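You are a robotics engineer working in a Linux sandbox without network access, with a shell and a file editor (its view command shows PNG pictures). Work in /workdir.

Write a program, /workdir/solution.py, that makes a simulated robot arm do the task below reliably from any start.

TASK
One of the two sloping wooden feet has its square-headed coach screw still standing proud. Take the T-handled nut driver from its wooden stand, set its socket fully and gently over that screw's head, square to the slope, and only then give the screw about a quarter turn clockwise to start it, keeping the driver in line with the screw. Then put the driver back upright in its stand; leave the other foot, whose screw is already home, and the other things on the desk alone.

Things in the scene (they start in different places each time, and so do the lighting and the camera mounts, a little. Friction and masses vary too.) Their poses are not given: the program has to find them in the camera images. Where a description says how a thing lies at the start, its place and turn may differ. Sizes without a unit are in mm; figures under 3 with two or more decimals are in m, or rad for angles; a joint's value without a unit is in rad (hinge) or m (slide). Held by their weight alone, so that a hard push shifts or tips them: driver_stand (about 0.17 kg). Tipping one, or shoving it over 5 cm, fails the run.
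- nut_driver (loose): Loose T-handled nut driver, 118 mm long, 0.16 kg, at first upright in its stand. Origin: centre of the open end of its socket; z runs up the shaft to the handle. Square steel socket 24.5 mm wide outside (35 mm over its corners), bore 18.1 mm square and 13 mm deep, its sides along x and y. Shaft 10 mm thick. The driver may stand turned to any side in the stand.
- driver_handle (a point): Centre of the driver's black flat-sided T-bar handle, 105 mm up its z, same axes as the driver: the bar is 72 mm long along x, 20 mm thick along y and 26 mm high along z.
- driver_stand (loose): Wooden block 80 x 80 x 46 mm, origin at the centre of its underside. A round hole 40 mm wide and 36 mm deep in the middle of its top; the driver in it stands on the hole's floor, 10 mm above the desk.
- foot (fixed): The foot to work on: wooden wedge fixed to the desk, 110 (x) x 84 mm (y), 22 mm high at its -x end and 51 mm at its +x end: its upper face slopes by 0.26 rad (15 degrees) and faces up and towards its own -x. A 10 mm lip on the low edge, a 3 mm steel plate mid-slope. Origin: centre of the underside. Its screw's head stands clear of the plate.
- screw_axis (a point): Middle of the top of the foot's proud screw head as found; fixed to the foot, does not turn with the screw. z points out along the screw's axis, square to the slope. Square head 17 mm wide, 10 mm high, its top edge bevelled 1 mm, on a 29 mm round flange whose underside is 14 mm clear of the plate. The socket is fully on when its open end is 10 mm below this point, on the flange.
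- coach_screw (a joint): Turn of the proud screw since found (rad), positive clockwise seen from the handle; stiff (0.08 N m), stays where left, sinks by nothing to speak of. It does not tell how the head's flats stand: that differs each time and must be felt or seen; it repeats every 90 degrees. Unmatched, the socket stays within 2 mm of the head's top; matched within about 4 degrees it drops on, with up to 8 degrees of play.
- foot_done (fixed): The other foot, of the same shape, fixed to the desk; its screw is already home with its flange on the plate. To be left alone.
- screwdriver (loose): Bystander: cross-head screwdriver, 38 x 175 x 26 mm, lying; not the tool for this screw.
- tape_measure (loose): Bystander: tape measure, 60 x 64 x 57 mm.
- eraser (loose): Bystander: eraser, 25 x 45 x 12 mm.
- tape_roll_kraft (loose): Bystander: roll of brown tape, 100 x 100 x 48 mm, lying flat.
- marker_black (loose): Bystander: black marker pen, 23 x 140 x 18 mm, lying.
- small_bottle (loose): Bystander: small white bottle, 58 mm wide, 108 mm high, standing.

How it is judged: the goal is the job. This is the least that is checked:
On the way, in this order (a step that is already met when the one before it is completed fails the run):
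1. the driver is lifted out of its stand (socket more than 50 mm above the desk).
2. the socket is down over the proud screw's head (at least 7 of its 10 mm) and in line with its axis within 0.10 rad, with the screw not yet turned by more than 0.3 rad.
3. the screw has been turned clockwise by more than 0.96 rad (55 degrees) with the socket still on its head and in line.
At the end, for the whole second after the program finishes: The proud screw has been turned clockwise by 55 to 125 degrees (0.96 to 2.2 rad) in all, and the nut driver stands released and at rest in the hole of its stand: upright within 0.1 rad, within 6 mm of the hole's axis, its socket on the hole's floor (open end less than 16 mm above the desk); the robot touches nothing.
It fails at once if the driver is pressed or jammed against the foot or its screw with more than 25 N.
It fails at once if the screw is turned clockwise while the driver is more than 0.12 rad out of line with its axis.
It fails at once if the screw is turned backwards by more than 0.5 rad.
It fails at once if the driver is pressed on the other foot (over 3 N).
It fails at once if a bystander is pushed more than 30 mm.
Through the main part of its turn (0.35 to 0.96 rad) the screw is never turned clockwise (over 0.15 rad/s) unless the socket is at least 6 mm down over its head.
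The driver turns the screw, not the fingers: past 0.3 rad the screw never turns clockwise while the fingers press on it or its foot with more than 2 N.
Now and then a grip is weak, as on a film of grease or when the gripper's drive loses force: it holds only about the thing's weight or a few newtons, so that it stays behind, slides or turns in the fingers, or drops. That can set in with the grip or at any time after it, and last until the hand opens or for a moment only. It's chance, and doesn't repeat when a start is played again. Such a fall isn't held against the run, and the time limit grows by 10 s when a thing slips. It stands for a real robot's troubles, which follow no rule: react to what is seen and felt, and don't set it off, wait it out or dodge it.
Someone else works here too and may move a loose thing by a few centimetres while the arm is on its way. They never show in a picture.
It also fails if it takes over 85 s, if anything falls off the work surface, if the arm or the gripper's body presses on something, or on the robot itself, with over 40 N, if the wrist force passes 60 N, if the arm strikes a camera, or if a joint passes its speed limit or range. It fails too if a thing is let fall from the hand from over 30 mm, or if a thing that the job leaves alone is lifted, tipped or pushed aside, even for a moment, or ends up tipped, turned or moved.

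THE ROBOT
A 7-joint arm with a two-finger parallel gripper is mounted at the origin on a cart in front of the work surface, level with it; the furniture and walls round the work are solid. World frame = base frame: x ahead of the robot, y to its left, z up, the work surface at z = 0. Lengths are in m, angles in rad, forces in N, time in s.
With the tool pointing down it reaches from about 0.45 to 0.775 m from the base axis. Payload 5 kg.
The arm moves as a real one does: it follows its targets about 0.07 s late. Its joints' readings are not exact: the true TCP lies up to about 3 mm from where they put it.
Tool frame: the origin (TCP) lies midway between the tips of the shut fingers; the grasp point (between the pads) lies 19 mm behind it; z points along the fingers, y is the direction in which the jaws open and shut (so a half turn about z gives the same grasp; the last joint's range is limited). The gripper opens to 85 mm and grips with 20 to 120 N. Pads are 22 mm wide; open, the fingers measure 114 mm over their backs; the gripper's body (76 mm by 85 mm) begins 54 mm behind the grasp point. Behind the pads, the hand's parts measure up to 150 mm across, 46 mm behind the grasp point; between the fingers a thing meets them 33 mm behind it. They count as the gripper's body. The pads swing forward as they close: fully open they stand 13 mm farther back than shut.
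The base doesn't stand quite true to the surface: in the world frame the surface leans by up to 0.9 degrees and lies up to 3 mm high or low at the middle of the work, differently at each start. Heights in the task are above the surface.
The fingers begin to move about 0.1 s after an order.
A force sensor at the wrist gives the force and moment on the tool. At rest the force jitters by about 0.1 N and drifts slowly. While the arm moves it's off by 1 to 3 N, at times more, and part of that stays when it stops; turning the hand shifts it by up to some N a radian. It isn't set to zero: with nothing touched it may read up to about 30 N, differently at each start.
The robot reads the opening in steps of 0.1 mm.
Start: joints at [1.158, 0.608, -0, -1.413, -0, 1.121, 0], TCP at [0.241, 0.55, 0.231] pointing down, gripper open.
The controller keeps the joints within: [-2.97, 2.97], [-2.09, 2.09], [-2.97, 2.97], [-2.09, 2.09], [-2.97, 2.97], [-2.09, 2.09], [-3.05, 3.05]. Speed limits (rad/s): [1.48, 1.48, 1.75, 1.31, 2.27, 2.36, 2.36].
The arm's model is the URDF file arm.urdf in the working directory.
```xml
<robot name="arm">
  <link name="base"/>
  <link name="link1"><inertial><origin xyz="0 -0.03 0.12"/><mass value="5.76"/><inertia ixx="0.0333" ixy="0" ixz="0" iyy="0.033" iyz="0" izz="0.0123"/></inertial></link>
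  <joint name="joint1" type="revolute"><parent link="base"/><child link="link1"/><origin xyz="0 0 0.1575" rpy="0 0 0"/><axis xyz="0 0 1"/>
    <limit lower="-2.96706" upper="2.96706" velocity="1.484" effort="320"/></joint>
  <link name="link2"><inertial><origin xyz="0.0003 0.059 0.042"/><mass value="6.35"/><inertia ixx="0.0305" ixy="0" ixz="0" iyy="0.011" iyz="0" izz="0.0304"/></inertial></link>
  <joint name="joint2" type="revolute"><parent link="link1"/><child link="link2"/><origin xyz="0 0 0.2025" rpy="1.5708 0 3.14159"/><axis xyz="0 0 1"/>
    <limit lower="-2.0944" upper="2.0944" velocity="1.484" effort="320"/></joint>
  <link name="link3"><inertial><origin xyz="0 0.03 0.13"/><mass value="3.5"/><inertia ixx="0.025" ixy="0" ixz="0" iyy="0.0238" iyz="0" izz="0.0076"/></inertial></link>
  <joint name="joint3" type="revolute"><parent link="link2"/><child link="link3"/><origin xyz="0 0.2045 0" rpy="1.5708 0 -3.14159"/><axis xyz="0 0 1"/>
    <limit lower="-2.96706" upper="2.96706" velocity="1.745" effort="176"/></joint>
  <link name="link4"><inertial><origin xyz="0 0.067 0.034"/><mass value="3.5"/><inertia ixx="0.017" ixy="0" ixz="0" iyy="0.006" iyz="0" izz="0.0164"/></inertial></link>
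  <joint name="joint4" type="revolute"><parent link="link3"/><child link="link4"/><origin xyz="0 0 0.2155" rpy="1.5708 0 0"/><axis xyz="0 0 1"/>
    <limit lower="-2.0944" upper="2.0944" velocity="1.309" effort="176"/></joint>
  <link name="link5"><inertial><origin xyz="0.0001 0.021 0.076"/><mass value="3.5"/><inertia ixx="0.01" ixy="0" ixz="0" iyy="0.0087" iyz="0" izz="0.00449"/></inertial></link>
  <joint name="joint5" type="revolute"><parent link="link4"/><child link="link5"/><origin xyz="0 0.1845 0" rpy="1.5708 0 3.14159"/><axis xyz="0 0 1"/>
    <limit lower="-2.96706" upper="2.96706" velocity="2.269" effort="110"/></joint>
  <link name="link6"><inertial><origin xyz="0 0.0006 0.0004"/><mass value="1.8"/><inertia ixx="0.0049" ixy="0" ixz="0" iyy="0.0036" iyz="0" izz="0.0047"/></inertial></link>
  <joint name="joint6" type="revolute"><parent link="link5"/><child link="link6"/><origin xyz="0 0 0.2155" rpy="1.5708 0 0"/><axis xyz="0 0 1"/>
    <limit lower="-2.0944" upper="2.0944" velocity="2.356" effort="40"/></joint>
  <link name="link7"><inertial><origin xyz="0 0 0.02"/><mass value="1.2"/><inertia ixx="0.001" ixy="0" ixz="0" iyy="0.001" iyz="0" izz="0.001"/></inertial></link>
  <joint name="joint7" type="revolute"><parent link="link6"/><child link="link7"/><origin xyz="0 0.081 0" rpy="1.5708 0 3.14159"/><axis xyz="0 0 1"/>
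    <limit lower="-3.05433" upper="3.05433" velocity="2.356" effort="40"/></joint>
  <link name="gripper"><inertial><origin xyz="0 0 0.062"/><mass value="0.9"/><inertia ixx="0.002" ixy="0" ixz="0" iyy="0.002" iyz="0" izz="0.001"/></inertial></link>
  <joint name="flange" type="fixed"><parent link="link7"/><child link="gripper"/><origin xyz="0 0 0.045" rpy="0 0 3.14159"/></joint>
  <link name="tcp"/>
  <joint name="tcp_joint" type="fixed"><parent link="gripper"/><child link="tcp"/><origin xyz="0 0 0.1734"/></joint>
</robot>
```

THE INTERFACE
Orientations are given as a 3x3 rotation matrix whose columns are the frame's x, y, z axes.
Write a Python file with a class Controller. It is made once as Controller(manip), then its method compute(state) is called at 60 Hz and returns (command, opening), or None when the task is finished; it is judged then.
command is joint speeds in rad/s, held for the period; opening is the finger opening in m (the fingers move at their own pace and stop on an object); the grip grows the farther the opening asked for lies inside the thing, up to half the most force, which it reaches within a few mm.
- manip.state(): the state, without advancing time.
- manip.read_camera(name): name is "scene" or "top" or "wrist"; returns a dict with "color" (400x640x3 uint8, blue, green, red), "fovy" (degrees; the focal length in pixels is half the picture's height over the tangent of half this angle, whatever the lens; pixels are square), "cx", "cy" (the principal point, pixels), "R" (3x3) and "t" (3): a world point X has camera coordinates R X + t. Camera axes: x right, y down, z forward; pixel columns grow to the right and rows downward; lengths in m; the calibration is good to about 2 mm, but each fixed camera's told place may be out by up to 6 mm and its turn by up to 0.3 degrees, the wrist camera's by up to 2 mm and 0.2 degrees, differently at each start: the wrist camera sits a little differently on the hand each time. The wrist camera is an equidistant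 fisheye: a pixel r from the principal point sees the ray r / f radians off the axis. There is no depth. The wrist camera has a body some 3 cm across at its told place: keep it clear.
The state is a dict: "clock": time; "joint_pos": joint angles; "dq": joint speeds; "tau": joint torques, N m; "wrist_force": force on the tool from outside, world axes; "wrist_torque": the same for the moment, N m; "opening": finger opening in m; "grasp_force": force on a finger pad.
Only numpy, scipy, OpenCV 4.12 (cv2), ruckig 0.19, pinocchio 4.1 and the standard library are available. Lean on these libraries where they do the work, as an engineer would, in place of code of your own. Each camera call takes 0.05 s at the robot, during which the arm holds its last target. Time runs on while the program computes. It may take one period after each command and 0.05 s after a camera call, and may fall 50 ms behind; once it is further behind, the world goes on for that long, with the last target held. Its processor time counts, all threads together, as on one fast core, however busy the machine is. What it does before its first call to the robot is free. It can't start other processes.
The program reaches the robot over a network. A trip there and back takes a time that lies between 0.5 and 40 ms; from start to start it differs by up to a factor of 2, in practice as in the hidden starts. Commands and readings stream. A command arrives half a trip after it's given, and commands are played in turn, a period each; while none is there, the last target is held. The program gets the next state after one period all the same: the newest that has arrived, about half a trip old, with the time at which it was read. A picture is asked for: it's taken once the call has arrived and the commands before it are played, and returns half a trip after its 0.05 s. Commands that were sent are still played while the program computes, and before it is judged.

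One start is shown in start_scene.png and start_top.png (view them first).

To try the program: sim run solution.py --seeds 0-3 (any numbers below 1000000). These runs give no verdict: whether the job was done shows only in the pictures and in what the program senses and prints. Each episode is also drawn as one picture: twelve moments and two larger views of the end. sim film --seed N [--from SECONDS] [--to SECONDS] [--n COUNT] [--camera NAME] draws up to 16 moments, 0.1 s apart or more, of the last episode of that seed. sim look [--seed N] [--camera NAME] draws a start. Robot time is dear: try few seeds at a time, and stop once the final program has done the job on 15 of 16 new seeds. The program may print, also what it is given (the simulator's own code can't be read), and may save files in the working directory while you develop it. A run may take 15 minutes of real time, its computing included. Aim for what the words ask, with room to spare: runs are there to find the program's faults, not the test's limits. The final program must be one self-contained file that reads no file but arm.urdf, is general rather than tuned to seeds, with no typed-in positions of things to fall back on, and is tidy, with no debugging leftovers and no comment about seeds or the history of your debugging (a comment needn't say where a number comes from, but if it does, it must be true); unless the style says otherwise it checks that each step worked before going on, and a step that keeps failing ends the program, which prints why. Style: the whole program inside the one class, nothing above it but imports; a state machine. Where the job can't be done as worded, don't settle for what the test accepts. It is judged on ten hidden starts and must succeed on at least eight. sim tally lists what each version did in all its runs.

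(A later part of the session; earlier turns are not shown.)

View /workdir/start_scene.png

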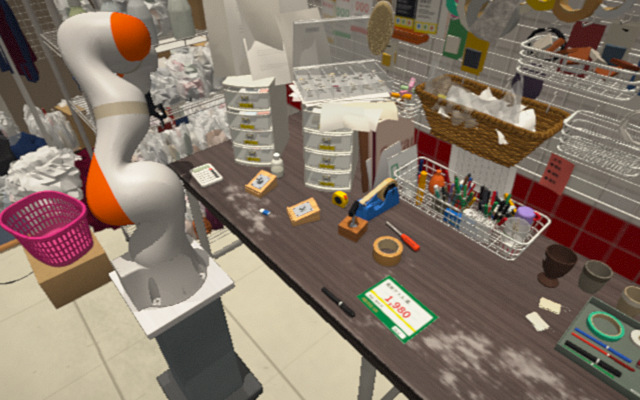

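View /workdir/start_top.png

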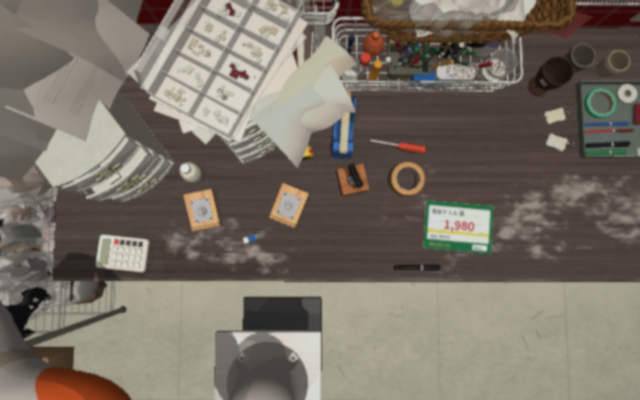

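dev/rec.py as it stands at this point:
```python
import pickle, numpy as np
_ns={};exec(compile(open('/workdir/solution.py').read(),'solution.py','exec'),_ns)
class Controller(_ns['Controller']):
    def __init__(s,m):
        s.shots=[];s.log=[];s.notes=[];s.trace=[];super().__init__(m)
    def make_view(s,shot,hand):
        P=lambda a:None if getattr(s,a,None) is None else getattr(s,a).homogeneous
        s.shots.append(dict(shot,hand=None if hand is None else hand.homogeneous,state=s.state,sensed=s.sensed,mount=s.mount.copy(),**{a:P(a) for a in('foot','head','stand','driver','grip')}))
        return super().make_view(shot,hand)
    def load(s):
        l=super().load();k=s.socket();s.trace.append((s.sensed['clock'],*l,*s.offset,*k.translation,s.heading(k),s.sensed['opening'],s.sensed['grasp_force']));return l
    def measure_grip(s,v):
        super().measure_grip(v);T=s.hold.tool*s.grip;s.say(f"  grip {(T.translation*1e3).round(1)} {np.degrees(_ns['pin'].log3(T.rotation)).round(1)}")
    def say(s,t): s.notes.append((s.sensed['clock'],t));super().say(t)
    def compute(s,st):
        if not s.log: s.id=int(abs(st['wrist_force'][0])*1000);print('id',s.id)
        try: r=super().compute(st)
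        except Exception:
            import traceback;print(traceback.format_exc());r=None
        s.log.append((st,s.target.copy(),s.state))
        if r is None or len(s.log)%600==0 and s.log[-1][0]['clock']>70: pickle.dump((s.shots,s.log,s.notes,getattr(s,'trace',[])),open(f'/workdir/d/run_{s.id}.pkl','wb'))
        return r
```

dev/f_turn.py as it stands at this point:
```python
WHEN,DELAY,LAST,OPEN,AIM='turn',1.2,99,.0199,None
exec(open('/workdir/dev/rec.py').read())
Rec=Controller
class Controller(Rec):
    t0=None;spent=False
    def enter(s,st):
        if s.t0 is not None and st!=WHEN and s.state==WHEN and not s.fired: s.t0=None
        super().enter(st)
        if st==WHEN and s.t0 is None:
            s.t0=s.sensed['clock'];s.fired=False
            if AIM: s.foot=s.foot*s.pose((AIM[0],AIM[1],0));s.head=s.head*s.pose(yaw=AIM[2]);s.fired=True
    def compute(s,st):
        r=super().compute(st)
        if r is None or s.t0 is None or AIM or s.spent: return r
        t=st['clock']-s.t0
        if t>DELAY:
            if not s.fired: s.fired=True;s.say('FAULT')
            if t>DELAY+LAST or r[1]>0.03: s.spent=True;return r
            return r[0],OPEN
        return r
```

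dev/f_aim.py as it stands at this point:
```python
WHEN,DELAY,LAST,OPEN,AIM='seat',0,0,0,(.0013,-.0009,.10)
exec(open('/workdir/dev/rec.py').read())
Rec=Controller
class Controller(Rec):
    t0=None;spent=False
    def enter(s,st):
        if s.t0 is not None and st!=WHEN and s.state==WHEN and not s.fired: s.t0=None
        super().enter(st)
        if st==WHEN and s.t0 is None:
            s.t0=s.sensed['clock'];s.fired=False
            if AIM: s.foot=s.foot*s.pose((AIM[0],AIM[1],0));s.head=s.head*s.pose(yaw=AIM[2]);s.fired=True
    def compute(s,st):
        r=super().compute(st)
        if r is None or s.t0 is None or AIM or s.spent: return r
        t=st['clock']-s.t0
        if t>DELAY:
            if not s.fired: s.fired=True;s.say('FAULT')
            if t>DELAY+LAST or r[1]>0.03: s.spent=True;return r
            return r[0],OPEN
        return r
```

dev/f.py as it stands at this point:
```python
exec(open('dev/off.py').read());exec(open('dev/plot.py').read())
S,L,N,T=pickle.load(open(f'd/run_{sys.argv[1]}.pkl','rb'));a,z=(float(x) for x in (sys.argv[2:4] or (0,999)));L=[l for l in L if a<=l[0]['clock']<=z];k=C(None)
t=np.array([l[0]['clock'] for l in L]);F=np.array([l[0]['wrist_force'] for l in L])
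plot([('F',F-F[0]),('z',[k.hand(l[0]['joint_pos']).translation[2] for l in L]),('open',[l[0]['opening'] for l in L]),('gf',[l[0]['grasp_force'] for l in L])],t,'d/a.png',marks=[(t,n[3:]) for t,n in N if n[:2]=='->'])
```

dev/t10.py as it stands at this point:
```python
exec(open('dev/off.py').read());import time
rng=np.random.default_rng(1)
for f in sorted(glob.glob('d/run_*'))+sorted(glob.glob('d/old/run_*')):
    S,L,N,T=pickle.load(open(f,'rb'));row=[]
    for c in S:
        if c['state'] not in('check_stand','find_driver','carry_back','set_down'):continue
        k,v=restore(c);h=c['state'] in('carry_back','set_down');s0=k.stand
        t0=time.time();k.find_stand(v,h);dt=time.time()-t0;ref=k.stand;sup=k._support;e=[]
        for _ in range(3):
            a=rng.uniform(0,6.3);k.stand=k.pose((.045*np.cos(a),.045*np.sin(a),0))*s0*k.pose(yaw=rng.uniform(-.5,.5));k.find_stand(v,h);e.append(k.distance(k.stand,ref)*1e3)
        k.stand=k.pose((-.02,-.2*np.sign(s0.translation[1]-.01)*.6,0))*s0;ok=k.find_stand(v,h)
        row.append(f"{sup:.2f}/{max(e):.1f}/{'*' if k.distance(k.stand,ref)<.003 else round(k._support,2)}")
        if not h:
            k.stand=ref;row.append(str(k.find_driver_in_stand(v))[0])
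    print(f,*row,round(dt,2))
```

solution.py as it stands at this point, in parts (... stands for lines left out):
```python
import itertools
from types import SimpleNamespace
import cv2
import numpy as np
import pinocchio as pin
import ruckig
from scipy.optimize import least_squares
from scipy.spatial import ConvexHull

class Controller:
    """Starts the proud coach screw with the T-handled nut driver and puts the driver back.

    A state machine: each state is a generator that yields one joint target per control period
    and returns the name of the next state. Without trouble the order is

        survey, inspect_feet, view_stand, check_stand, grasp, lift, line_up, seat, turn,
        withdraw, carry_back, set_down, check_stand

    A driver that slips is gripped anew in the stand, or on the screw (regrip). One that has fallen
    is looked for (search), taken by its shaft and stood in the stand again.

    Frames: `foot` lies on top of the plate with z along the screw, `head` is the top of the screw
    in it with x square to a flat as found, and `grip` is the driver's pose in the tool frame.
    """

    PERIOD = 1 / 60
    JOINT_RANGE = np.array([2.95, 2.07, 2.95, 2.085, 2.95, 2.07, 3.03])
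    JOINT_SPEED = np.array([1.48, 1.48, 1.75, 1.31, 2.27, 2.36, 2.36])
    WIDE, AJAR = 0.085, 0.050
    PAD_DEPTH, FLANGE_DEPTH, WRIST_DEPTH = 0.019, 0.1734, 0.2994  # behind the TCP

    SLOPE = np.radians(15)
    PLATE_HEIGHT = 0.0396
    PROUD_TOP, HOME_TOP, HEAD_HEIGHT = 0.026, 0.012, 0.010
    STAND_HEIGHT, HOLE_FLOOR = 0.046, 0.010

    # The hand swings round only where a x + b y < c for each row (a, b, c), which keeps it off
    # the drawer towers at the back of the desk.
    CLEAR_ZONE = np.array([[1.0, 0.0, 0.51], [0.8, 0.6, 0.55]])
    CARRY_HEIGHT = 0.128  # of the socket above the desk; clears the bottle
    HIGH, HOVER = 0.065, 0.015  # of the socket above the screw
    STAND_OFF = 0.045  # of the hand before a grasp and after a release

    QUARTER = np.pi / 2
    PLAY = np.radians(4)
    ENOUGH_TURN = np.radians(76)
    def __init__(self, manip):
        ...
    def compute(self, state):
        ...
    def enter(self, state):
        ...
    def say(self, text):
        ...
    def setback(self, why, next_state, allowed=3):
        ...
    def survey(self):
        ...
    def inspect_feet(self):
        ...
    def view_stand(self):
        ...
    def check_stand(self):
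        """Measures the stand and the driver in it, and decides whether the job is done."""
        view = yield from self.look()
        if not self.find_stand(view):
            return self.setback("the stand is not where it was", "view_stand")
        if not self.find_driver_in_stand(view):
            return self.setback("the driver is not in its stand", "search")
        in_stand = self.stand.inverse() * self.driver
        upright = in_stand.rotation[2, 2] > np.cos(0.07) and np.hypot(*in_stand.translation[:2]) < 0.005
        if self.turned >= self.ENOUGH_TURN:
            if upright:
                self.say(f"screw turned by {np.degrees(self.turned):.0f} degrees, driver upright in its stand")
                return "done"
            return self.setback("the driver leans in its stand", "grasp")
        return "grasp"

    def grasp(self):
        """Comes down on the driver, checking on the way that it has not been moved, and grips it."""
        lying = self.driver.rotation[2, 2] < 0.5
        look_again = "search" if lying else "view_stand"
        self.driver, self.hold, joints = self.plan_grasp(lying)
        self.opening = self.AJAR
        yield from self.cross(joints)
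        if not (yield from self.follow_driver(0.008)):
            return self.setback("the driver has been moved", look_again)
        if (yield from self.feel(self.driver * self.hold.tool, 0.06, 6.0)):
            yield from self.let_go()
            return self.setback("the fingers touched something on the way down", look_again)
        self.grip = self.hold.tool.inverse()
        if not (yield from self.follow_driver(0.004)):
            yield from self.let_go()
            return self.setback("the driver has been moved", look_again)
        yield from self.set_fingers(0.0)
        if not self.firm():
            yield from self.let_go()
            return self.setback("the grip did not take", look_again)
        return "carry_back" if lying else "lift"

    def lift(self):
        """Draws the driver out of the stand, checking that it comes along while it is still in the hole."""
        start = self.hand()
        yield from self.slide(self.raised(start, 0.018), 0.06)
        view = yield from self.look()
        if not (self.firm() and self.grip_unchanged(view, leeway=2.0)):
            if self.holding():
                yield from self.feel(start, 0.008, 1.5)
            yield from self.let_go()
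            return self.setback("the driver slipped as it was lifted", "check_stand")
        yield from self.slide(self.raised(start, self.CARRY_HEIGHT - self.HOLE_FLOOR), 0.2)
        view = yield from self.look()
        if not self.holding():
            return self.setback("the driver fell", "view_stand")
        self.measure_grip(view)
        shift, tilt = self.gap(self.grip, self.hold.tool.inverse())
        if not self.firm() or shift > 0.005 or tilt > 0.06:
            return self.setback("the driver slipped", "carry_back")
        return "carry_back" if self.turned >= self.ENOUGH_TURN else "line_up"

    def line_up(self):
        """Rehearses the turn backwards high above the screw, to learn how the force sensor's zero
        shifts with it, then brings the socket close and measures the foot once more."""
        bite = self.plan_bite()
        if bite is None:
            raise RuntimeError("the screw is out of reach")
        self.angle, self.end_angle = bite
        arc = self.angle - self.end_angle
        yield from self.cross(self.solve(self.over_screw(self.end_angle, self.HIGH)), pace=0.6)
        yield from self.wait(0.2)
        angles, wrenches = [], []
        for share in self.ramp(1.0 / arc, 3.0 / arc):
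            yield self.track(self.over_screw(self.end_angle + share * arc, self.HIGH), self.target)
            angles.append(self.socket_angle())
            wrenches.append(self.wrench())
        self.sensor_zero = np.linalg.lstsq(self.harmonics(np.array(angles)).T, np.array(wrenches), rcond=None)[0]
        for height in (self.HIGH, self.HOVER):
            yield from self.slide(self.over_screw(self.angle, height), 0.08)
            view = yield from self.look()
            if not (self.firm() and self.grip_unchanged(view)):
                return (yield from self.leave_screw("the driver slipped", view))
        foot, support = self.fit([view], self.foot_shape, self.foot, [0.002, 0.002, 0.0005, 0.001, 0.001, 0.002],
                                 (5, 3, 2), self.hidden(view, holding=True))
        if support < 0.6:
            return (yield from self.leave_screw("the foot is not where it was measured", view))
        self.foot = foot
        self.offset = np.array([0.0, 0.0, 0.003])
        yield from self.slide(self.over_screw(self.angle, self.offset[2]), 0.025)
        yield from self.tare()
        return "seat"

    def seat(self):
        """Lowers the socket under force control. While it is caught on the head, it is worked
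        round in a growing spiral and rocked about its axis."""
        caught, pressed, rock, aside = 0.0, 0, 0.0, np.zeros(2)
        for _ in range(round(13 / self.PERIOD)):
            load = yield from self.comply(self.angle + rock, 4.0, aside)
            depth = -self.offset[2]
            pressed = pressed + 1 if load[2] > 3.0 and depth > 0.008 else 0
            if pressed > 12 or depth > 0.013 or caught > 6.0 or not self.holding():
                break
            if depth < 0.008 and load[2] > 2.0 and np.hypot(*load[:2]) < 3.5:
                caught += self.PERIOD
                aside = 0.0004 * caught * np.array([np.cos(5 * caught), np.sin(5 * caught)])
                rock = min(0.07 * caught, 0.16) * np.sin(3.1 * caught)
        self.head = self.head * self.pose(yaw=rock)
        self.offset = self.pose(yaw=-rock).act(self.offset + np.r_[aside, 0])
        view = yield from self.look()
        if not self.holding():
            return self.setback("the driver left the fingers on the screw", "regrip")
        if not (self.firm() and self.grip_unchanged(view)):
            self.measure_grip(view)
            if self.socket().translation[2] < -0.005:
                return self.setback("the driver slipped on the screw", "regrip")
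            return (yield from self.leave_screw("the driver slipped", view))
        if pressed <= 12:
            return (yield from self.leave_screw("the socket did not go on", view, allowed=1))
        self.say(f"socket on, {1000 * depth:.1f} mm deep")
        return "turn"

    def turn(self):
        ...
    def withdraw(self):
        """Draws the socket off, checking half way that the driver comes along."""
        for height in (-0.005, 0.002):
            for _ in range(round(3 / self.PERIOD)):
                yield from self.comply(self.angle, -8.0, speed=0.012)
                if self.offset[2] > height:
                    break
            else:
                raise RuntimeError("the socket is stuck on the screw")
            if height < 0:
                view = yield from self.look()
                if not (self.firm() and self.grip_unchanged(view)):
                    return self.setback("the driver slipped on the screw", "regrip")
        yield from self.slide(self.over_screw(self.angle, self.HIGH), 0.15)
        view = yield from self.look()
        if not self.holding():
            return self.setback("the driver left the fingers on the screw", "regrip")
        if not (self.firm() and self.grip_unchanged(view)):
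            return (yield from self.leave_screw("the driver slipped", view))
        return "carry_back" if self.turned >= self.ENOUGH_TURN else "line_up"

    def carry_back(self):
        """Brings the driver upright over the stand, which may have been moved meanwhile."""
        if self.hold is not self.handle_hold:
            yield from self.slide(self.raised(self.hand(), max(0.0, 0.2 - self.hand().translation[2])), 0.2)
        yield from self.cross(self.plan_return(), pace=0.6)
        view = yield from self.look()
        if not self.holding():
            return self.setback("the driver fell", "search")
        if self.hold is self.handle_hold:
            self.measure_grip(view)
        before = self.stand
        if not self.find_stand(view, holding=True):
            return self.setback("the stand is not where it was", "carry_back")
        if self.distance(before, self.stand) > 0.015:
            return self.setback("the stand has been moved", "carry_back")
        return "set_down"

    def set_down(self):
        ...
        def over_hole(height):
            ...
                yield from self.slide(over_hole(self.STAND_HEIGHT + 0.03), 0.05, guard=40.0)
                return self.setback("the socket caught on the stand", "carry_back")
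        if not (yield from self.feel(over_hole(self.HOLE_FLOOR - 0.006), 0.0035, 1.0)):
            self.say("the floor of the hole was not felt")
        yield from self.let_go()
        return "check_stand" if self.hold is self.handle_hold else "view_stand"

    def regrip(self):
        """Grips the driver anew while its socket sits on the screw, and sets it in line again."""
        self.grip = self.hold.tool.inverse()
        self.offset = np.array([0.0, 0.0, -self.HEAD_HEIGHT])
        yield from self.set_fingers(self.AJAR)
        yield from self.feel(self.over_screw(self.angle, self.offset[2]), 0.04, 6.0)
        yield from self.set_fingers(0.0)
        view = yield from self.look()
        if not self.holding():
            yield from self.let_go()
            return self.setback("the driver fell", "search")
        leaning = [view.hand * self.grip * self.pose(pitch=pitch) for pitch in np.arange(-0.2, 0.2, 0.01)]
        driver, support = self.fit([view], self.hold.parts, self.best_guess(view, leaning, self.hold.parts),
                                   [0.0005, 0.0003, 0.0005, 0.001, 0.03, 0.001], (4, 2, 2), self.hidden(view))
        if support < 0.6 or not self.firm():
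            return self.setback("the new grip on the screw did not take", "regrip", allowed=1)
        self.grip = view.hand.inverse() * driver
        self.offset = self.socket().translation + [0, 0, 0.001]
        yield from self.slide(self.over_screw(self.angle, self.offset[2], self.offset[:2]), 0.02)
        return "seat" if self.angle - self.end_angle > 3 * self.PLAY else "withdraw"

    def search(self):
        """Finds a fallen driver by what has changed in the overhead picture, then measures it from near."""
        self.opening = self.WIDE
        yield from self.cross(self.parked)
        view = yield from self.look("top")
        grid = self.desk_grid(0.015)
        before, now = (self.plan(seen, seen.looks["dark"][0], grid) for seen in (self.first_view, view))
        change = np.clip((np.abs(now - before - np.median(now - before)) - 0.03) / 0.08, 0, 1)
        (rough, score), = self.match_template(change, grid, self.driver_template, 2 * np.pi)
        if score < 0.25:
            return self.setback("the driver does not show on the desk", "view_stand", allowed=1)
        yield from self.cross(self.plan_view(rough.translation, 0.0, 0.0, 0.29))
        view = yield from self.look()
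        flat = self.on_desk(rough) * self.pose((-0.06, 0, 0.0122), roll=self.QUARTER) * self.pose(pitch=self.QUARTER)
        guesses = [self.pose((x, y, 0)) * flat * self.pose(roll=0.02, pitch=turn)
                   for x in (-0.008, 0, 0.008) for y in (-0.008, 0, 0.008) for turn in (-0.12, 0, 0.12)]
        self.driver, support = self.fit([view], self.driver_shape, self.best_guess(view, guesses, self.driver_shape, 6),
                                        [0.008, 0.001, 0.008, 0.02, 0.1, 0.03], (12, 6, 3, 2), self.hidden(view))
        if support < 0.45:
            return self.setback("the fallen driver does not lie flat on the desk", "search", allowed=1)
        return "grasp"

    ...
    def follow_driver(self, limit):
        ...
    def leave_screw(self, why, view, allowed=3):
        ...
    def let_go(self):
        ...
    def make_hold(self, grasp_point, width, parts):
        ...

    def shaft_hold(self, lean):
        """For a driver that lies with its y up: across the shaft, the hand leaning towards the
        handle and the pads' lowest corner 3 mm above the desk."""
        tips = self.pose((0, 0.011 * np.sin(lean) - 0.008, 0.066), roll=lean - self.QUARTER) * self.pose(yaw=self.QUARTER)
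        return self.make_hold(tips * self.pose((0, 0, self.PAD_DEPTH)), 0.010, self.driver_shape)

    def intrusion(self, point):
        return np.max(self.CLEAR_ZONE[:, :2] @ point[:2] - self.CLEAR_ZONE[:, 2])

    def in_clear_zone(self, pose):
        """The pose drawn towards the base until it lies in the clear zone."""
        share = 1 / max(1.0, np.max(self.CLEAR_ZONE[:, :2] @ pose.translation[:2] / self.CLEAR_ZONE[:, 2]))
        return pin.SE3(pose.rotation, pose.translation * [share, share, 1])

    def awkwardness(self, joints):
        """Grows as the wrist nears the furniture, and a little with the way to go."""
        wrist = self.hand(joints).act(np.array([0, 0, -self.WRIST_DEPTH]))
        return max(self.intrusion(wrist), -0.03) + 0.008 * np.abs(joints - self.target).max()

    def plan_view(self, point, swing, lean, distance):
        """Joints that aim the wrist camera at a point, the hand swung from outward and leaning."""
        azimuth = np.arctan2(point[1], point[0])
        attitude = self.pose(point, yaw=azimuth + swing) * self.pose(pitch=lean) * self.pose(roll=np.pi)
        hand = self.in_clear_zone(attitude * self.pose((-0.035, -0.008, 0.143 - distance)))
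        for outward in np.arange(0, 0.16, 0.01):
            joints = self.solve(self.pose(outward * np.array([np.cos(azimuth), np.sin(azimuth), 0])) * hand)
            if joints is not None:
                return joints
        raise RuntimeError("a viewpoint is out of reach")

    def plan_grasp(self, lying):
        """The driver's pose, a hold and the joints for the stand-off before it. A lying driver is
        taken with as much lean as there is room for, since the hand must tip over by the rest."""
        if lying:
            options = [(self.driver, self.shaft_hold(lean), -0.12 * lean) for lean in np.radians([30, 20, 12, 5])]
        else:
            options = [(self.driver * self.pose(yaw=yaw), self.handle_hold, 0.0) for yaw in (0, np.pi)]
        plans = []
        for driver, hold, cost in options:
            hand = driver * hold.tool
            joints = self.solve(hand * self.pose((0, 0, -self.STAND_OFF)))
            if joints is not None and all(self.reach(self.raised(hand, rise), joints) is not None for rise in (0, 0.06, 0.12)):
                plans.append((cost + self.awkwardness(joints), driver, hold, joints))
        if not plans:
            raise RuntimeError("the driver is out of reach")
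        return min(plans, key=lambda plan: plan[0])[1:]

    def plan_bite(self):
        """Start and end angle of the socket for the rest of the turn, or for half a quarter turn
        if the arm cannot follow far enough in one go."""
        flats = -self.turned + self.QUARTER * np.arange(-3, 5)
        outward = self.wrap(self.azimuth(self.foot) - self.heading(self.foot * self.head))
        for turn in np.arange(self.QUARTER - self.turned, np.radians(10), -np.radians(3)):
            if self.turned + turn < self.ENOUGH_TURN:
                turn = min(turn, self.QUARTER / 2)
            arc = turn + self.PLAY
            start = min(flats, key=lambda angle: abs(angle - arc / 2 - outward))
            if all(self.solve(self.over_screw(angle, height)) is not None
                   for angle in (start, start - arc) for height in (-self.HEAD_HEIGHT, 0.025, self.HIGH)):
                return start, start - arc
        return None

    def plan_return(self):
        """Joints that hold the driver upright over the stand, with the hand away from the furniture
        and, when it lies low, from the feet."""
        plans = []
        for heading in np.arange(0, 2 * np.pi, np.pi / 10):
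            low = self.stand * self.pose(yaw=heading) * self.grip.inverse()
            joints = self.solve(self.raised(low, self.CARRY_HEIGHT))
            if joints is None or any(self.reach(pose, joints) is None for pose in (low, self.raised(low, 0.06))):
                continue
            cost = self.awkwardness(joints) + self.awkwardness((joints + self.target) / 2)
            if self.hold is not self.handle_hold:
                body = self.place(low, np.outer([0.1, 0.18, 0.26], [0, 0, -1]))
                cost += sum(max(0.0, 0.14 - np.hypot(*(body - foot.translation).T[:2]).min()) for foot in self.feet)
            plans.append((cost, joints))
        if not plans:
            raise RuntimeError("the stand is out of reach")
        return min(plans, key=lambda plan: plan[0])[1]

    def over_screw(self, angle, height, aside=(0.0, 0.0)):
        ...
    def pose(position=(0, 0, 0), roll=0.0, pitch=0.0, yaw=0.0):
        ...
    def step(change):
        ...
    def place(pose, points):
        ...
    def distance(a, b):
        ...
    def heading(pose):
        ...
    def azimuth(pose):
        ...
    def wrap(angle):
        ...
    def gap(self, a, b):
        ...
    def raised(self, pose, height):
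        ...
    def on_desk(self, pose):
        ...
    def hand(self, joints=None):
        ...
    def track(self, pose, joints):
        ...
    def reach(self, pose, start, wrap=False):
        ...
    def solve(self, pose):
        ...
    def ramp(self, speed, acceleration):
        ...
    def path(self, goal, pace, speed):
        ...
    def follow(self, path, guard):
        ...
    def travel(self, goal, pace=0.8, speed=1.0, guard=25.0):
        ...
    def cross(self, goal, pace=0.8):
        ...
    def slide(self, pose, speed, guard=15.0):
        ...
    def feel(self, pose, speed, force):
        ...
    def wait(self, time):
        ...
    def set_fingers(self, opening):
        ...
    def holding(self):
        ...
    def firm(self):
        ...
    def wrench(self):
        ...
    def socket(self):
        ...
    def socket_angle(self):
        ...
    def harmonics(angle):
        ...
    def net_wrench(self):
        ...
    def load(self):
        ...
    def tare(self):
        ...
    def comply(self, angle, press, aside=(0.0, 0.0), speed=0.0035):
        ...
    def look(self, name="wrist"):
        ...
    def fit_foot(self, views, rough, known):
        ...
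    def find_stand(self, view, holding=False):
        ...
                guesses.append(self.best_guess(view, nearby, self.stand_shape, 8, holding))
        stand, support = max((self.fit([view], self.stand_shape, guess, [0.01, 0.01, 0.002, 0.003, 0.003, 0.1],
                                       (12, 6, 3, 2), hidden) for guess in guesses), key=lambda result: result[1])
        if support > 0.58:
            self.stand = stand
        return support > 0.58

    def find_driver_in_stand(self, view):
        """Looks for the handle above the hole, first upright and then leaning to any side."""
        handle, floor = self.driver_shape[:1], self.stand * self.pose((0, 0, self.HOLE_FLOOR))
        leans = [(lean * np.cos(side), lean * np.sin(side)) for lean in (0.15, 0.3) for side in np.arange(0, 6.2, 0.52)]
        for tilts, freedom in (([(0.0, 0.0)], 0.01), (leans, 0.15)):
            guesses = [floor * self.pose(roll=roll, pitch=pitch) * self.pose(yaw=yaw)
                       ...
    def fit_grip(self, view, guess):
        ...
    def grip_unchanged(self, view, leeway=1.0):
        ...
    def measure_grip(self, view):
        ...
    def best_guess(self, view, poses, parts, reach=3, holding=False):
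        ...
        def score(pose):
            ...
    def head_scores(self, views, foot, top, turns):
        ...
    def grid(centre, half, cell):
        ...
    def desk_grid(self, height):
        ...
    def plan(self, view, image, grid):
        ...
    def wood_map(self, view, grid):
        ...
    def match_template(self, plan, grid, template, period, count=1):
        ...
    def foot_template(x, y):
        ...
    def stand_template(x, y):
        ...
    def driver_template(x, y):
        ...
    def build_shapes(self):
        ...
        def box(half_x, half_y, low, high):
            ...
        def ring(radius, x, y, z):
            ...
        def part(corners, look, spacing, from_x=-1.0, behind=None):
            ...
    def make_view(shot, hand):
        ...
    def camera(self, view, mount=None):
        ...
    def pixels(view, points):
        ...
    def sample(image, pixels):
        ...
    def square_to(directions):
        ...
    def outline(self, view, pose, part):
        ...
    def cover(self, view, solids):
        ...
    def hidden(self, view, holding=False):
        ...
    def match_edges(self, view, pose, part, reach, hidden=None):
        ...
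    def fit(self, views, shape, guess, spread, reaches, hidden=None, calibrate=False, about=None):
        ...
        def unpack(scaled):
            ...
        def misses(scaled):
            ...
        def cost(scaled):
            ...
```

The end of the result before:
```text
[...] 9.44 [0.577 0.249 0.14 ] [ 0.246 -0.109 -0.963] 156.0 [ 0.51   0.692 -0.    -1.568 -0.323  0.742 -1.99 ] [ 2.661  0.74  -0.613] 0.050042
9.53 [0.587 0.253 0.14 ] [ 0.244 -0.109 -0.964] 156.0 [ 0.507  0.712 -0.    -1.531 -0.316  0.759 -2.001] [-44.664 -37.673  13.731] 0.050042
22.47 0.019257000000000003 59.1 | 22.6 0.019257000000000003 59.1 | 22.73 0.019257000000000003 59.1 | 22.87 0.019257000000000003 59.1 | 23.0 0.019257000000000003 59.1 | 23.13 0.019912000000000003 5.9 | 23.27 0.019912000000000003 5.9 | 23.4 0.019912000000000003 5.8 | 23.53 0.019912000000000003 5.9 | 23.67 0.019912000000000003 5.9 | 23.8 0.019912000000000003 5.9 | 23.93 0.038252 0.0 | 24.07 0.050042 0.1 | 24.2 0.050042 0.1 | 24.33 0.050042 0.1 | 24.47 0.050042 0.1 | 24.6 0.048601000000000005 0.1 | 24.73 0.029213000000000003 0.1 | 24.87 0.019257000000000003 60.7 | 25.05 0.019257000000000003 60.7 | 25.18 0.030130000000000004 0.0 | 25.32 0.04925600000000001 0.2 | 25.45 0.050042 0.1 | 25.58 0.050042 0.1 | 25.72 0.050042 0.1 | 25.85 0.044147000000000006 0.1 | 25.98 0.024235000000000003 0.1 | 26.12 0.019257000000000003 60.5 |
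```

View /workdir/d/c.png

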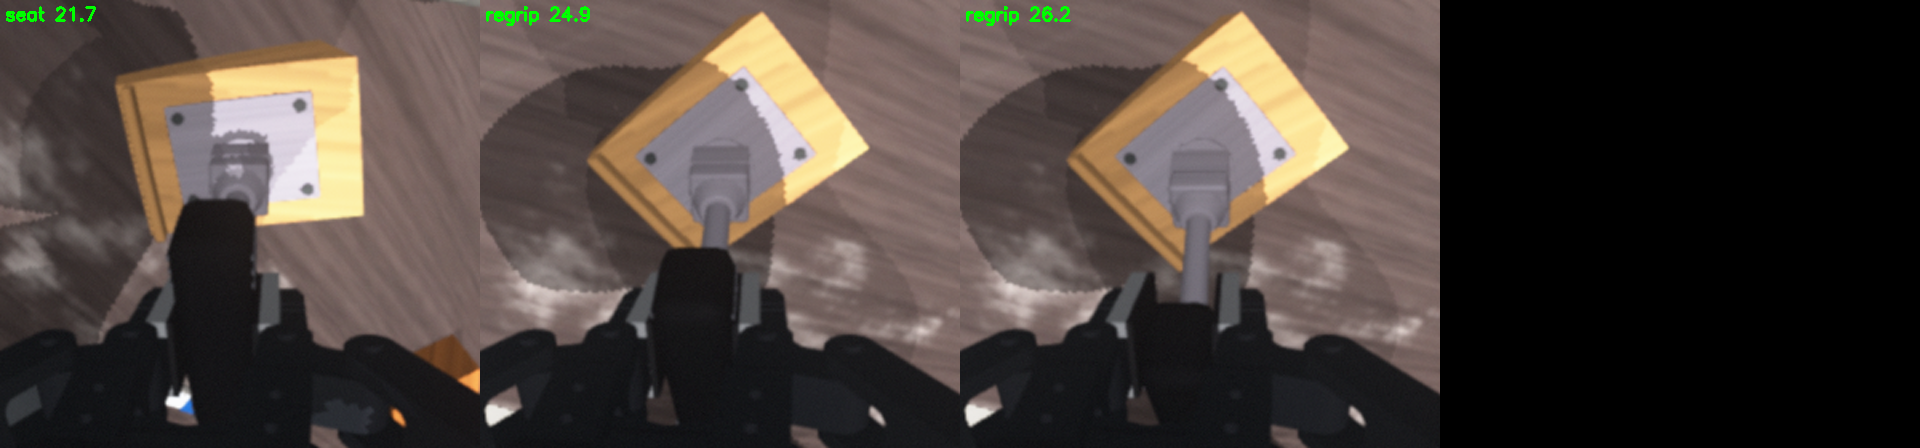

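```bash
cd /workdir; cat > dev/cap3.py <<'E'
import pickle
class Controller:
    def __init__(s, m): s.m=m
    def compute(s, st):
        i=int(abs(st['wrist_force'][0])*1e5);print('id',i);pickle.dump((s.m.read_camera('top'),st),open(f'/workdir/d/top_{i}.pkl','wb'))
E
sim run dev/cap3.py --seeds 100-147 > d/tops.txt
cat > dev/t12.py <<'E'
exec(open('dev/off.py').read());import re
txt=open('d/tops.txt').read();rows=[]
for seed,i in re.findall(r'seed (\d+): ran.*?id (\d+)',txt,re.S):
    c,st=pickle.load(open(f'd/top_{i}.pkl','rb'));k=C(SimpleNamespace(read_camera=lambda n:c));k.sensed=st;k.target=st['joint_pos'];sc=[]
    mt=k.match_template
    def m(*a,**b): r=mt(*a,**b);sc.extend(s for _,s in r);return r
    k.match_template=m;list(k.survey());p=k.stand.translation
    rows.append((p[1],f"{seed} stand {p[:2]} {.8*p[0]+.6*p[1]:.3f} feet {[(f.translation[:2].round(3).tolist()) for f in k.feet]} {np.round(sc,2)}"))
for r in sorted(rows):print(r[1])
ims=[];k=C(None);g=k.grid((.62,.15,0),(.2,.4),.001)
for f in sorted(glob.glob('d/run_8337*')+glob.glob('d/old/run_*')):
    S,L,N,T=pickle.load(open(f,'rb'))
    for c in S:
        if c['state'] in('find_driver','check_stand') and c['hand'][0,3]>.47 and c['hand'][1,3]>.15 and c['hand'][0,0]>0:
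            k,v=restore(c);im=k.plan(v,v.color,g+[0,0,k.stand.translation[2]])
            for x in range(30,400,50):cv2.line(im,(x,0),(x,800),(0,255,0),1);cv2.putText(im,str(420+x),(x,12),0,.4,(0,255,255))
            for y in range(0,800,50):cv2.line(im,(0,y),(400,y),(0,255,0),1);cv2.putText(im,str(y-250),(0,y),0,.4,(0,255,255))
            ims.append(im)
cv2.imwrite('d/a.png',grid(ims[:4],4))
E
python dev/t12.py
```

View /workdir/d/a.png

```text
111 stand [ 0.528 -0.394] 0.186 feet [[0.48, 0.194], [0.488, -0.062]] [0.76 0.64 0.64]
103 stand [ 0.432 -0.39 ] 0.112 feet [[0.488, 0.214], [0.512, -0.034]] [0.78 0.68 0.63]
109 stand [ 0.528 -0.362] 0.205 feet [[0.5, 0.23], [0.5, -0.018]] [0.78 0.71 0.66]
110 stand [ 0.572 -0.354] 0.245 feet [[0.516, 0.218], [0.464, -0.046]] [0.74 0.66 0.74]
130 stand [ 0.412 -0.342] 0.124 feet [[0.5, 0.198], [0.516, -0.066]] [0.72 0.7  0.65]
126 stand [ 0.4  -0.33] 0.122 feet [[0.472, 0.242], [0.504, -0.066]] [0.76 0.7  0.69]
147 stand [ 0.632 -0.33 ] 0.308 feet [[0.524, 0.234], [0.492, -0.066]] [0.77 0.67 0.72]
131 stand [ 0.484 -0.326] 0.192 feet [[0.508, 0.222], [0.508, -0.018]] [0.75 0.7  0.67]
124 stand [ 0.428 -0.322] 0.149 feet [[0.52, 0.242], [0.504, -0.014]] [0.78 0.7  0.67]
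104 stand [ 0.476 -0.318] 0.190 feet [[0.512, 0.23], [0.504, -0.022]] [0.79 0.71 0.71]
142 stand [ 0.576 -0.318] 0.270 feet [[0.472, 0.202], [0.492, -0.038]] [0.77 0.66 0.67]
122 stand [ 0.448 -0.314] 0.170 feet [[0.512, 0.194], [0.52, -0.018]] [0.76 0.73 0.67]
137 stand [ 0.472 -0.294] 0.201 feet [[0.516, 0.21], [0.468, -0.038]] [0.81 0.69 0.66]
113 stand [ 0.476 -0.278] 0.214 feet [[0.5, 0.202], [0.488, -0.05]] [0.81 0.71 0.69]
106 stand [ 0.572 -0.25 ] 0.308 feet [[0.528, 0.186], [0.488, -0.07]] [0.75 0.72 0.76]
112 stand [ 0.42  -0.242] 0.191 feet [[0.476, 0.242], [0.492, -0.022]] [0.78 0.71 0.69]
128 stand [ 0.516 -0.238] 0.270 feet [[0.508, 0.218], [0.5, -0.046]] [0.78 0.65 0.67]
132 stand [ 0.484 -0.238] 0.244 feet [[0.484, 0.234], [0.532, -0.058]] [0.72 0.65 0.69]
100 stand [ 0.528 -0.214] 0.294 feet [[0.516, 0.214], [0.508, -0.07]] [0.79 0.71 0.67]
127 stand [ 0.42  -0.206] 0.212 feet [[0.476, 0.206], [0.488, -0.062]] [0.76 0.69 0.71]
140 stand [ 0.468 -0.19 ] 0.260 feet [[0.504, 0.226], [0.476, -0.01]] [0.78 0.71 0.74]
114 stand [ 0.492 -0.162] 0.296 feet [[0.504, 0.19], [0.496, -0.294]] [0.75 0.7  0.73]
133 stand [ 0.624 -0.118] 0.428 feet [[0.532, 0.222], [0.508, -0.31]] [0.7  0.63 0.68]
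136 stand [ 0.532 -0.118] 0.355 feet [[0.48, 0.202], [0.524, -0.29]] [0.77 0.74 0.75]
125 stand [ 0.468 -0.11 ] 0.308 feet [[0.516, 0.218], [0.472, -0.286]] [0.77 0.68 0.69]
141 stand [ 0.436 -0.106] 0.285 feet [[0.512, 0.246], [0.5, -0.298]] [0.73 0.68 0.71]
139 stand [ 0.472 -0.094] 0.321 feet [[0.496, 0.218], [0.532, -0.33]] [0.75 0.73 0.74]
134 stand [ 0.476 -0.07 ] 0.339 feet [[0.528, 0.21], [0.488, -0.29]] [0.81 0.66 0.71]
120 stand [ 0.548 -0.054] 0.406 feet [[0.52, 0.182], [0.504, -0.302]] [0.78 0.76 0.68]
118 stand [ 0.508 -0.05 ] 0.376 feet [[0.524, 0.246], [0.496, -0.326]] [0.78 0.71 0.7 ]
145 stand [ 0.42  -0.018] 0.325 feet [[0.504, 0.21], [0.52, -0.282]] [0.74 0.71 0.71]
121 stand [ 0.596 -0.014] 0.468 feet [[0.504, 0.202], [0.5, -0.286]] [0.74 0.7  0.74]
119 stand [ 0.456 -0.006] 0.361 feet [[0.528, 0.238], [0.516, -0.322]] [0.72 0.71 0.68]
105 stand [0.536 0.042] 0.454 feet [[0.516, 0.258], [0.5, -0.306]] [0.75 0.7  0.74]
117 stand [0.552 0.046] 0.469 feet [[0.52, 0.202], [0.496, -0.306]] [0.73 0.66 0.69]
123 stand [0.46  0.054] 0.400 feet [[0.516, 0.198], [0.484, -0.274]] [0.72 0.69 0.68]
135 stand [0.552 0.09 ] 0.496 feet [[0.52, -0.038], [0.48, -0.322]] [0.77 0.76 0.62]
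108 stand [0.544 0.134] 0.516 feet [[0.496, -0.038], [0.484, -0.33]] [0.8  0.77 0.63]
143 stand [0.564 0.142] 0.536 feet [[0.496, -0.062], [0.512, -0.274]] [0.79 0.77 0.6 ]
101 stand [0.524 0.146] 0.507 feet [[0.528, -0.058], [0.488, -0.274]] [0.77 0.77 0.63]
138 stand [0.516 0.146] 0.500 feet [[0.476, -0.038], [0.524, -0.298]] [0.79 0.75 0.6 ]
115 stand [0.488 0.166] 0.490 feet [[0.48, -0.046], [0.468, -0.322]] [0.81 0.81 0.59]
146 stand [0.48 0.17] 0.486 feet [[0.476, -0.062], [0.524, -0.314]] [0.78 0.72 0.63]
107 stand [0.5   0.194] 0.516 feet [[0.48, -0.026], [0.5, -0.33]] [0.77 0.75 0.59]
129 stand [0.48  0.202] 0.505 feet [[0.512, -0.034], [0.504, -0.298]] [0.74 0.73 0.6 ]
116 stand [0.408 0.23 ] 0.464 feet [[0.488, -0.034], [0.496, -0.29]] [0.78 0.75 0.61]
102 stand [0.452 0.242] 0.507 feet [[0.536, -0.054], [0.516, -0.298]] [0.77 0.77 0.62]
144 stand [0.56  0.258] 0.603 feet [[0.492, -0.062], [0.48, -0.326]] [0.79 0.76 0.6 ]
```

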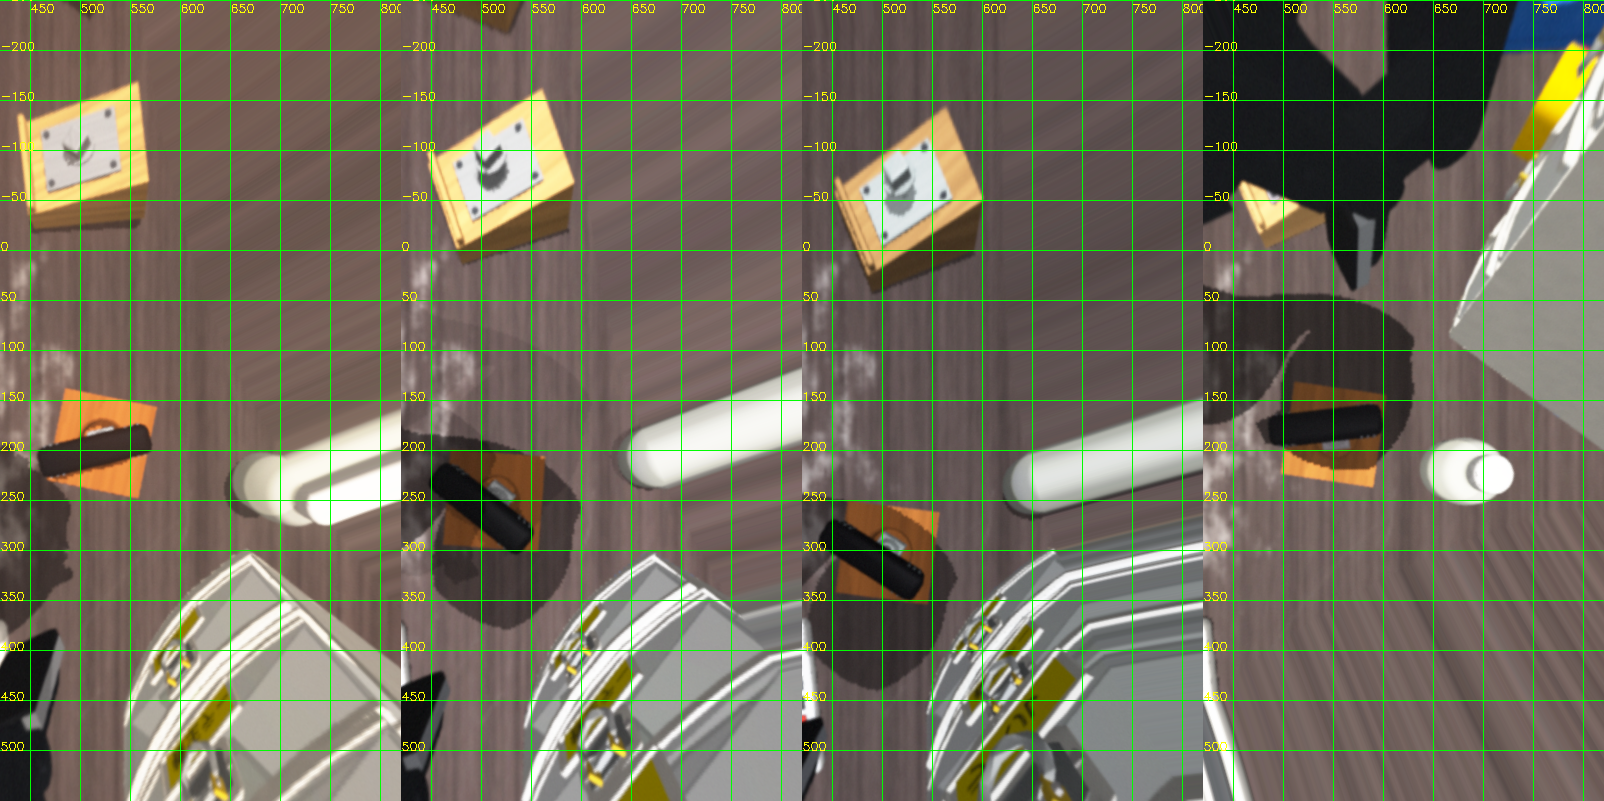

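```bash
cd /workdir; python - <<'E'
s=open('solution.py').read()
def rep(a,b,n=1):
    global s
    assert s.count(a)>=1,a
    s=s.replace(a,b)
def between(a,b,new):
    global s
    i=s.index(a);j=s.index(b,i);s=s[:i]+new+s[j:]
rep("    PAD_DEPTH, FLANGE_DEPTH, WRIST_DEPTH = 0.019, 0.1734, 0.2994  # behind the TCP\n",
"""    PAD_DEPTH, FLANGE_DEPTH = 0.019, 0.1734  # behind the TCP
    # Spheres (x, y, z, radius) in the tool frame round the finger links, body, camera and wrist.
    HAND_SPHERES = np.array([[0, 0.055, -0.065, 0.02], [0, -0.055, -0.065, 0.02], [0, 0, -0.12, 0.05],
                             [0.067, 0.016, -0.143, 0.025], [0, 0, -0.22, 0.055], [0, 0, -0.30, 0.07]])
""")
between("    # The hand swings round only","    CARRY_HEIGHT","""    # The fixed furniture at the back of the desk, as upright cylinders (x, y, radius): two drawer
    # towers and the papers that overhang one. The hand swings round only in the clear zone before
    # them, where a x + b y < c for each row (a, b, c).
    FURNITURE = np.array([[0.78, 0.52, 0.265], [0.87, 0.14, 0.235], [0.68, -0.10, 0.085]])
    CLEAR_ZONE = np.array([[1.0, 0.0, 0.51], [0.8, 0.6, 0.55]])
""")
between("    def intrusion(","    def in_clear_zone","")
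between("    def awkwardness(","    def plan_view(",'''    def awkwardness(self, joints):
        """Grows as the hand nears the furniture, and a little with the way to go."""
        centres = self.place(self.hand(joints), self.HAND_SPHERES[:, :3])
        distances = np.linalg.norm(centres[:, None, :2] - self.FURNITURE[:, :2], axis=2)
        gap = np.min(distances - self.HAND_SPHERES[:, 3:] - self.FURNITURE[:, 2])
        return 5 * max(0.0, 0.005 - gap) + 0.5 * max(0.0, 0.04 - gap) + 0.008 * np.abs(joints - self.target).max()

''')
between("    def plan_grasp(","    def plan_bite(",'''    def plan_grasp(self, lying):
        """The driver's pose, a hold, the hand's twist from it and the joints for the stand-off.
        Close to the furniture the hand comes down twisted and the pads turn the driver as they
        close. A lying driver is taken with as much lean as there is room for, since the hand must
        tip over by the rest."""
        if lying:
            options = [(self.driver, self.shaft_hold(lean), 0.0, -0.2 * lean) for lean in np.radians([30, 20, 12, 5])]
        else:
            options = [(self.driver * self.pose(yaw=end), self.handle_hold, twist, 0.08 * abs(twist))
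                       for end in (0, np.pi) for twist in (0.0, 0.3, -0.3, 0.55, -0.55)]
        plans = []
        for driver, hold, twist, cost in options:
            hand = driver * self.pose(yaw=twist) * hold.tool
            joints = self.solve(hand * self.pose((0, 0, -self.STAND_OFF)))
            lifts = [] if joints is None else [self.reach(self.raised(hand, rise), joints) for rise in (0, 0.06, 0.12)]
            if lifts and all(lift is not None for lift in lifts):
                plans.append((cost + self.awkwardness(lifts[0]), driver, hold, twist, joints))
        if not plans:
            raise RuntimeError("the driver is out of reach")
        return min(plans, key=lambda plan: plan[0])[1:]

''')
rep('''self.driver, self.hold, joints = self.plan_grasp(lying)
        self.opening = self.AJAR''','''self.driver, self.hold, twist, joints = self.plan_grasp(lying)
        self.opening = self.AJAR + 0.02 * abs(twist)''')
rep("self.feel(self.driver * self.hold.tool, 0.06","self.feel(self.driver * self.pose(yaw=twist) * self.hold.tool, 0.06")
rep("cost = self.awkwardness(joints) + self.awkwardness((joints + self.target) / 2)\n            if self.hold is not self.handle_hold:\n","cost = self.awkwardness(joints)\n            if self.hold is not self.handle_hold:\n                cost += self.awkwardness((joints + self.target) / 2)\n")
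between("    def regrip(","    def search(",'''    def regrip(self):
        """Grips the driver anew while its socket sits on the screw, and sets it in line again.
        The fingers open only briefly, because the driver starts to tip on the slope."""
        self.opening = self.hold.width + 0.014
        for _ in range(30):
            yield self.target
            if self.sensed["opening"] > self.hold.width + 0.002:
                break
        yield from self.set_fingers(0.0)
        view = yield from self.look()
        if not self.holding():
            yield from self.let_go()
            return self.setback("the driver fell", "search")
        seated = self.foot * self.head * self.pose((*self.offset[:2], -self.HEAD_HEIGHT), yaw=self.angle)
        leaning = [seated * self.pose((0, 0, 0.012 * abs(pitch)), pitch=pitch) for pitch in np.arange(-0.3, 0.3, 0.005)]
        self.grip = view.hand.inverse() * self.best_guess(view, leaning, self.hold.parts)
        if not (self.firm() and self.grip_unchanged(view, leeway=2.0)):
            return self.setback("the new grip on the screw did not take", "regrip", allowed=1)
        self.offset = self.socket().translation + [0, 0, 0.001]
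        yield from self.slide(self.over_screw(self.angle, self.offset[2], self.offset[:2]), 0.02)
        return "seat" if self.turned < self.ENOUGH_TURN and self.angle - self.end_angle > 3 * self.PLAY else "withdraw"

''')
rep('''            return self.setback("the driver left the fingers on the screw", "regrip")''','''            return self.setback("the driver fell", "search")''')
rep('''                if not (self.firm() and self.grip_unchanged(view)):
                    return self.setback("the driver slipped on the screw", "regrip")''','''                if not (self.firm() and self.grip_unchanged(view)):
                    return self.setback("the driver slipped on the screw", "regrip")''')
open('solution.py','w').write(s)
E
rm -f d/run_*; (sim run dev/rec.py --seeds 133,121,14,145,110,144; sim run dev/f_turn.py --seeds 4;sim run dev/f_aim.py --seeds 4) > d/o.txt; grep -v 'printed\|->' d/o.txt
```

```text
seed 133: ran (43.93 s, 0.62 s of it while the program computed)
  peaks (forces smoothed over 0.04 s; joint_speed as a share of its limit): {'wrist_N': 3.79, 'joint_speed': 0.79}
    id 2297
      5.8 s  proud screw at [ 0.499 -0.317  0.067]
     13.8 s    grip [ 0.5 -0.2  0.2] [ 0.  -0.1 -0. ]
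     26.1 s  socket on, 11.6 mm deep
     30.0 s  turned 90 degrees against 0.09 N m
     35.1 s    grip [ 0.4 -0.3  0.5] [ 0.  -0.1 -0. ]
     42.3 s  screw turned by 90 degrees, driver upright in its stand
seed 121: ran (42.91 s, 0.44 s of it while the program computed)
  peaks (forces smoothed over 0.04 s; joint_speed as a share of its limit): {'wrist_N': 3.95, 'joint_speed': 0.79}
    id 7406
      4.2 s  proud screw at [0.502 0.207 0.068]
     11.8 s    grip [ 1.7 -0.1  0.3] [ 0.  -0.4  0. ]
     24.6 s  socket on, 10.1 mm deep
     28.5 s  turned 90 degrees against 0.11 N m
     34.3 s    grip [ 1.5 -0.1  0.1] [ 0.1 -0.4  0. ]
     41.3 s  screw turned by 90 degrees, driver upright in its stand
seed 14: ran (43.52 s, 0.33 s of it while the program computed)
  peaks (forces smoothed over 0.04 s; joint_speed as a share of its limit): {'wrist_N': 4.34, 'joint_speed': 0.79}
    id 8337
      5.7 s  proud screw at [ 0.502 -0.301  0.067]
     13.5 s    grip [ 0.6 -0.6 -0.3] [-0.  -0.1  0. ]
     25.7 s  socket on, 9.9 mm deep
     29.6 s  turned 90 degrees against 0.07 N m
     35.1 s    grip [ 0.7 -0.7 -0.1] [-0.1 -0.1  0. ]
     42.0 s  screw turned by 90 degrees, driver upright in its stand
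seed 145: ran (37.59 s, 0.47 s of it while the program computed)
  peaks (forces smoothed over 0.04 s; joint_speed as a share of its limit): {'wrist_N': 7.25, 'joint_speed': 0.78}
    id 651
      5.7 s  proud screw at [ 0.517 -0.287  0.067]
     11.6 s    grip [-0.1 -0.1 -0.3] [ 0.1  0.1 -0. ]
     21.9 s  socket on, 10.5 mm deep
     25.7 s  turned 90 degrees against 0.07 N m
     28.9 s    grip [-0.2 -0.2 -0.4] [ 0.1  0.2 -0. ]
     36.1 s  screw turned by 90 degrees, driver upright in its stand
seed 110: ran (54.93 s, 0.67 s of it while the program computed)
  peaks (forces smoothed over 0.04 s; joint_speed as a share of its limit): {'wrist_N': 5.63, 'joint_speed': 0.78}
    id 9596
      6.8 s  proud screw at [ 0.469 -0.044  0.066]
     13.6 s    grip [ 1.3  0.5 -0.5] [ 0.2 -0.8 -0. ]
     24.8 s  socket on, 10.8 mm deep
     27.1 s  turned 36 degrees against 0.09 N m
     38.6 s  socket on, 11.3 mm deep
     41.4 s  turned 90 degrees against 0.07 N m
     46.1 s    grip [ 1.4  0.4 -0.2] [ 0.2 -0.7 -0. ]
     53.4 s  screw turned by 90 degrees, driver upright in its stand
seed 144: ran (43.04 s, 0.33 s of it while the program computed)
  peaks (forces smoothed over 0.04 s; joint_speed as a share of its limit): {'wrist_N': 3.94, 'joint_speed': 0.78}
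    id 9879
      5.8 s  proud screw at [ 0.482 -0.324  0.067]
     13.5 s    grip [-0.7 -0.4  0.2] [-0.1  0.5  0. ]
     26.2 s  socket on, 9.7 mm deep
     30.0 s  turned 90 degrees against 0.09 N m
     34.8 s    grip [-1.  -0.3 -0.2] [-0.1  0.5  0. ]
     41.6 s  screw turned by 90 degrees, driver upright in its stand
seed 14 drawn, picture: /workdir/pics/film_99_14.png
seed 110 drawn, picture: /workdir/pics/film_99_110.png
seed 121 drawn, picture: /workdir/pics/film_99_121.png
seed 133 drawn, picture: /workdir/pics/film_99_133.png
seed 144 drawn, picture: /workdir/pics/film_99_144.png
seed 145 drawn, picture: /workdir/pics/film_99_145.png
6 run
seed 4: ran (40.73 s, 0.35 s of it while the program computed)
  peaks (forces smoothed over 0.04 s; joint_speed as a share of its limit): {'wrist_N': 6.62, 'joint_speed': 0.79}
    id 15070
      4.2 s  proud screw at [0.522 0.225 0.068]
     11.2 s    grip [ 0.3 -0.1 -0.9] [ 0.  -0.2 -0. ]
     21.7 s  socket on, 10.5 mm deep
     22.9 s  FAULT
     23.7 s  turned 33 degrees against 0.08 N m
     23.7 s  the driver slipped on the screw
     25.8 s  socket on, 10.0 mm deep
     28.7 s  turned 90 degrees against 0.09 N m
     32.1 s    grip [ 0.2 -0.1  0. ] [ 0.1 -2.5 -0. ]
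     39.2 s  screw turned by 90 degrees, driver upright in its stand
seed 4 drawn, picture: /workdir/pics/film_100_4.png
1 run
seed 4: ran (39.18 s, 0.23 s of it while the program computed)
  peaks (forces smoothed over 0.04 s; joint_speed as a share of its limit): {'wrist_N': 6.24, 'joint_speed': 0.79}
    id 15070
      4.1 s  proud screw at [0.522 0.225 0.068]
     11.3 s    grip [ 0.3 -0.1 -0.8] [ 0.  -0.2 -0. ]
     23.5 s  socket on, 10.5 mm deep
     27.4 s  turned 90 degrees against 0.07 N m
     30.8 s    grip [ 0.3 -0.1 -0.5] [ 0.1 -0.2 -0. ]
     37.7 s  screw turned by 90 degrees, driver upright in its stand
seed 4 drawn, picture: /workdir/pics/film_101_4.png
1 run
```

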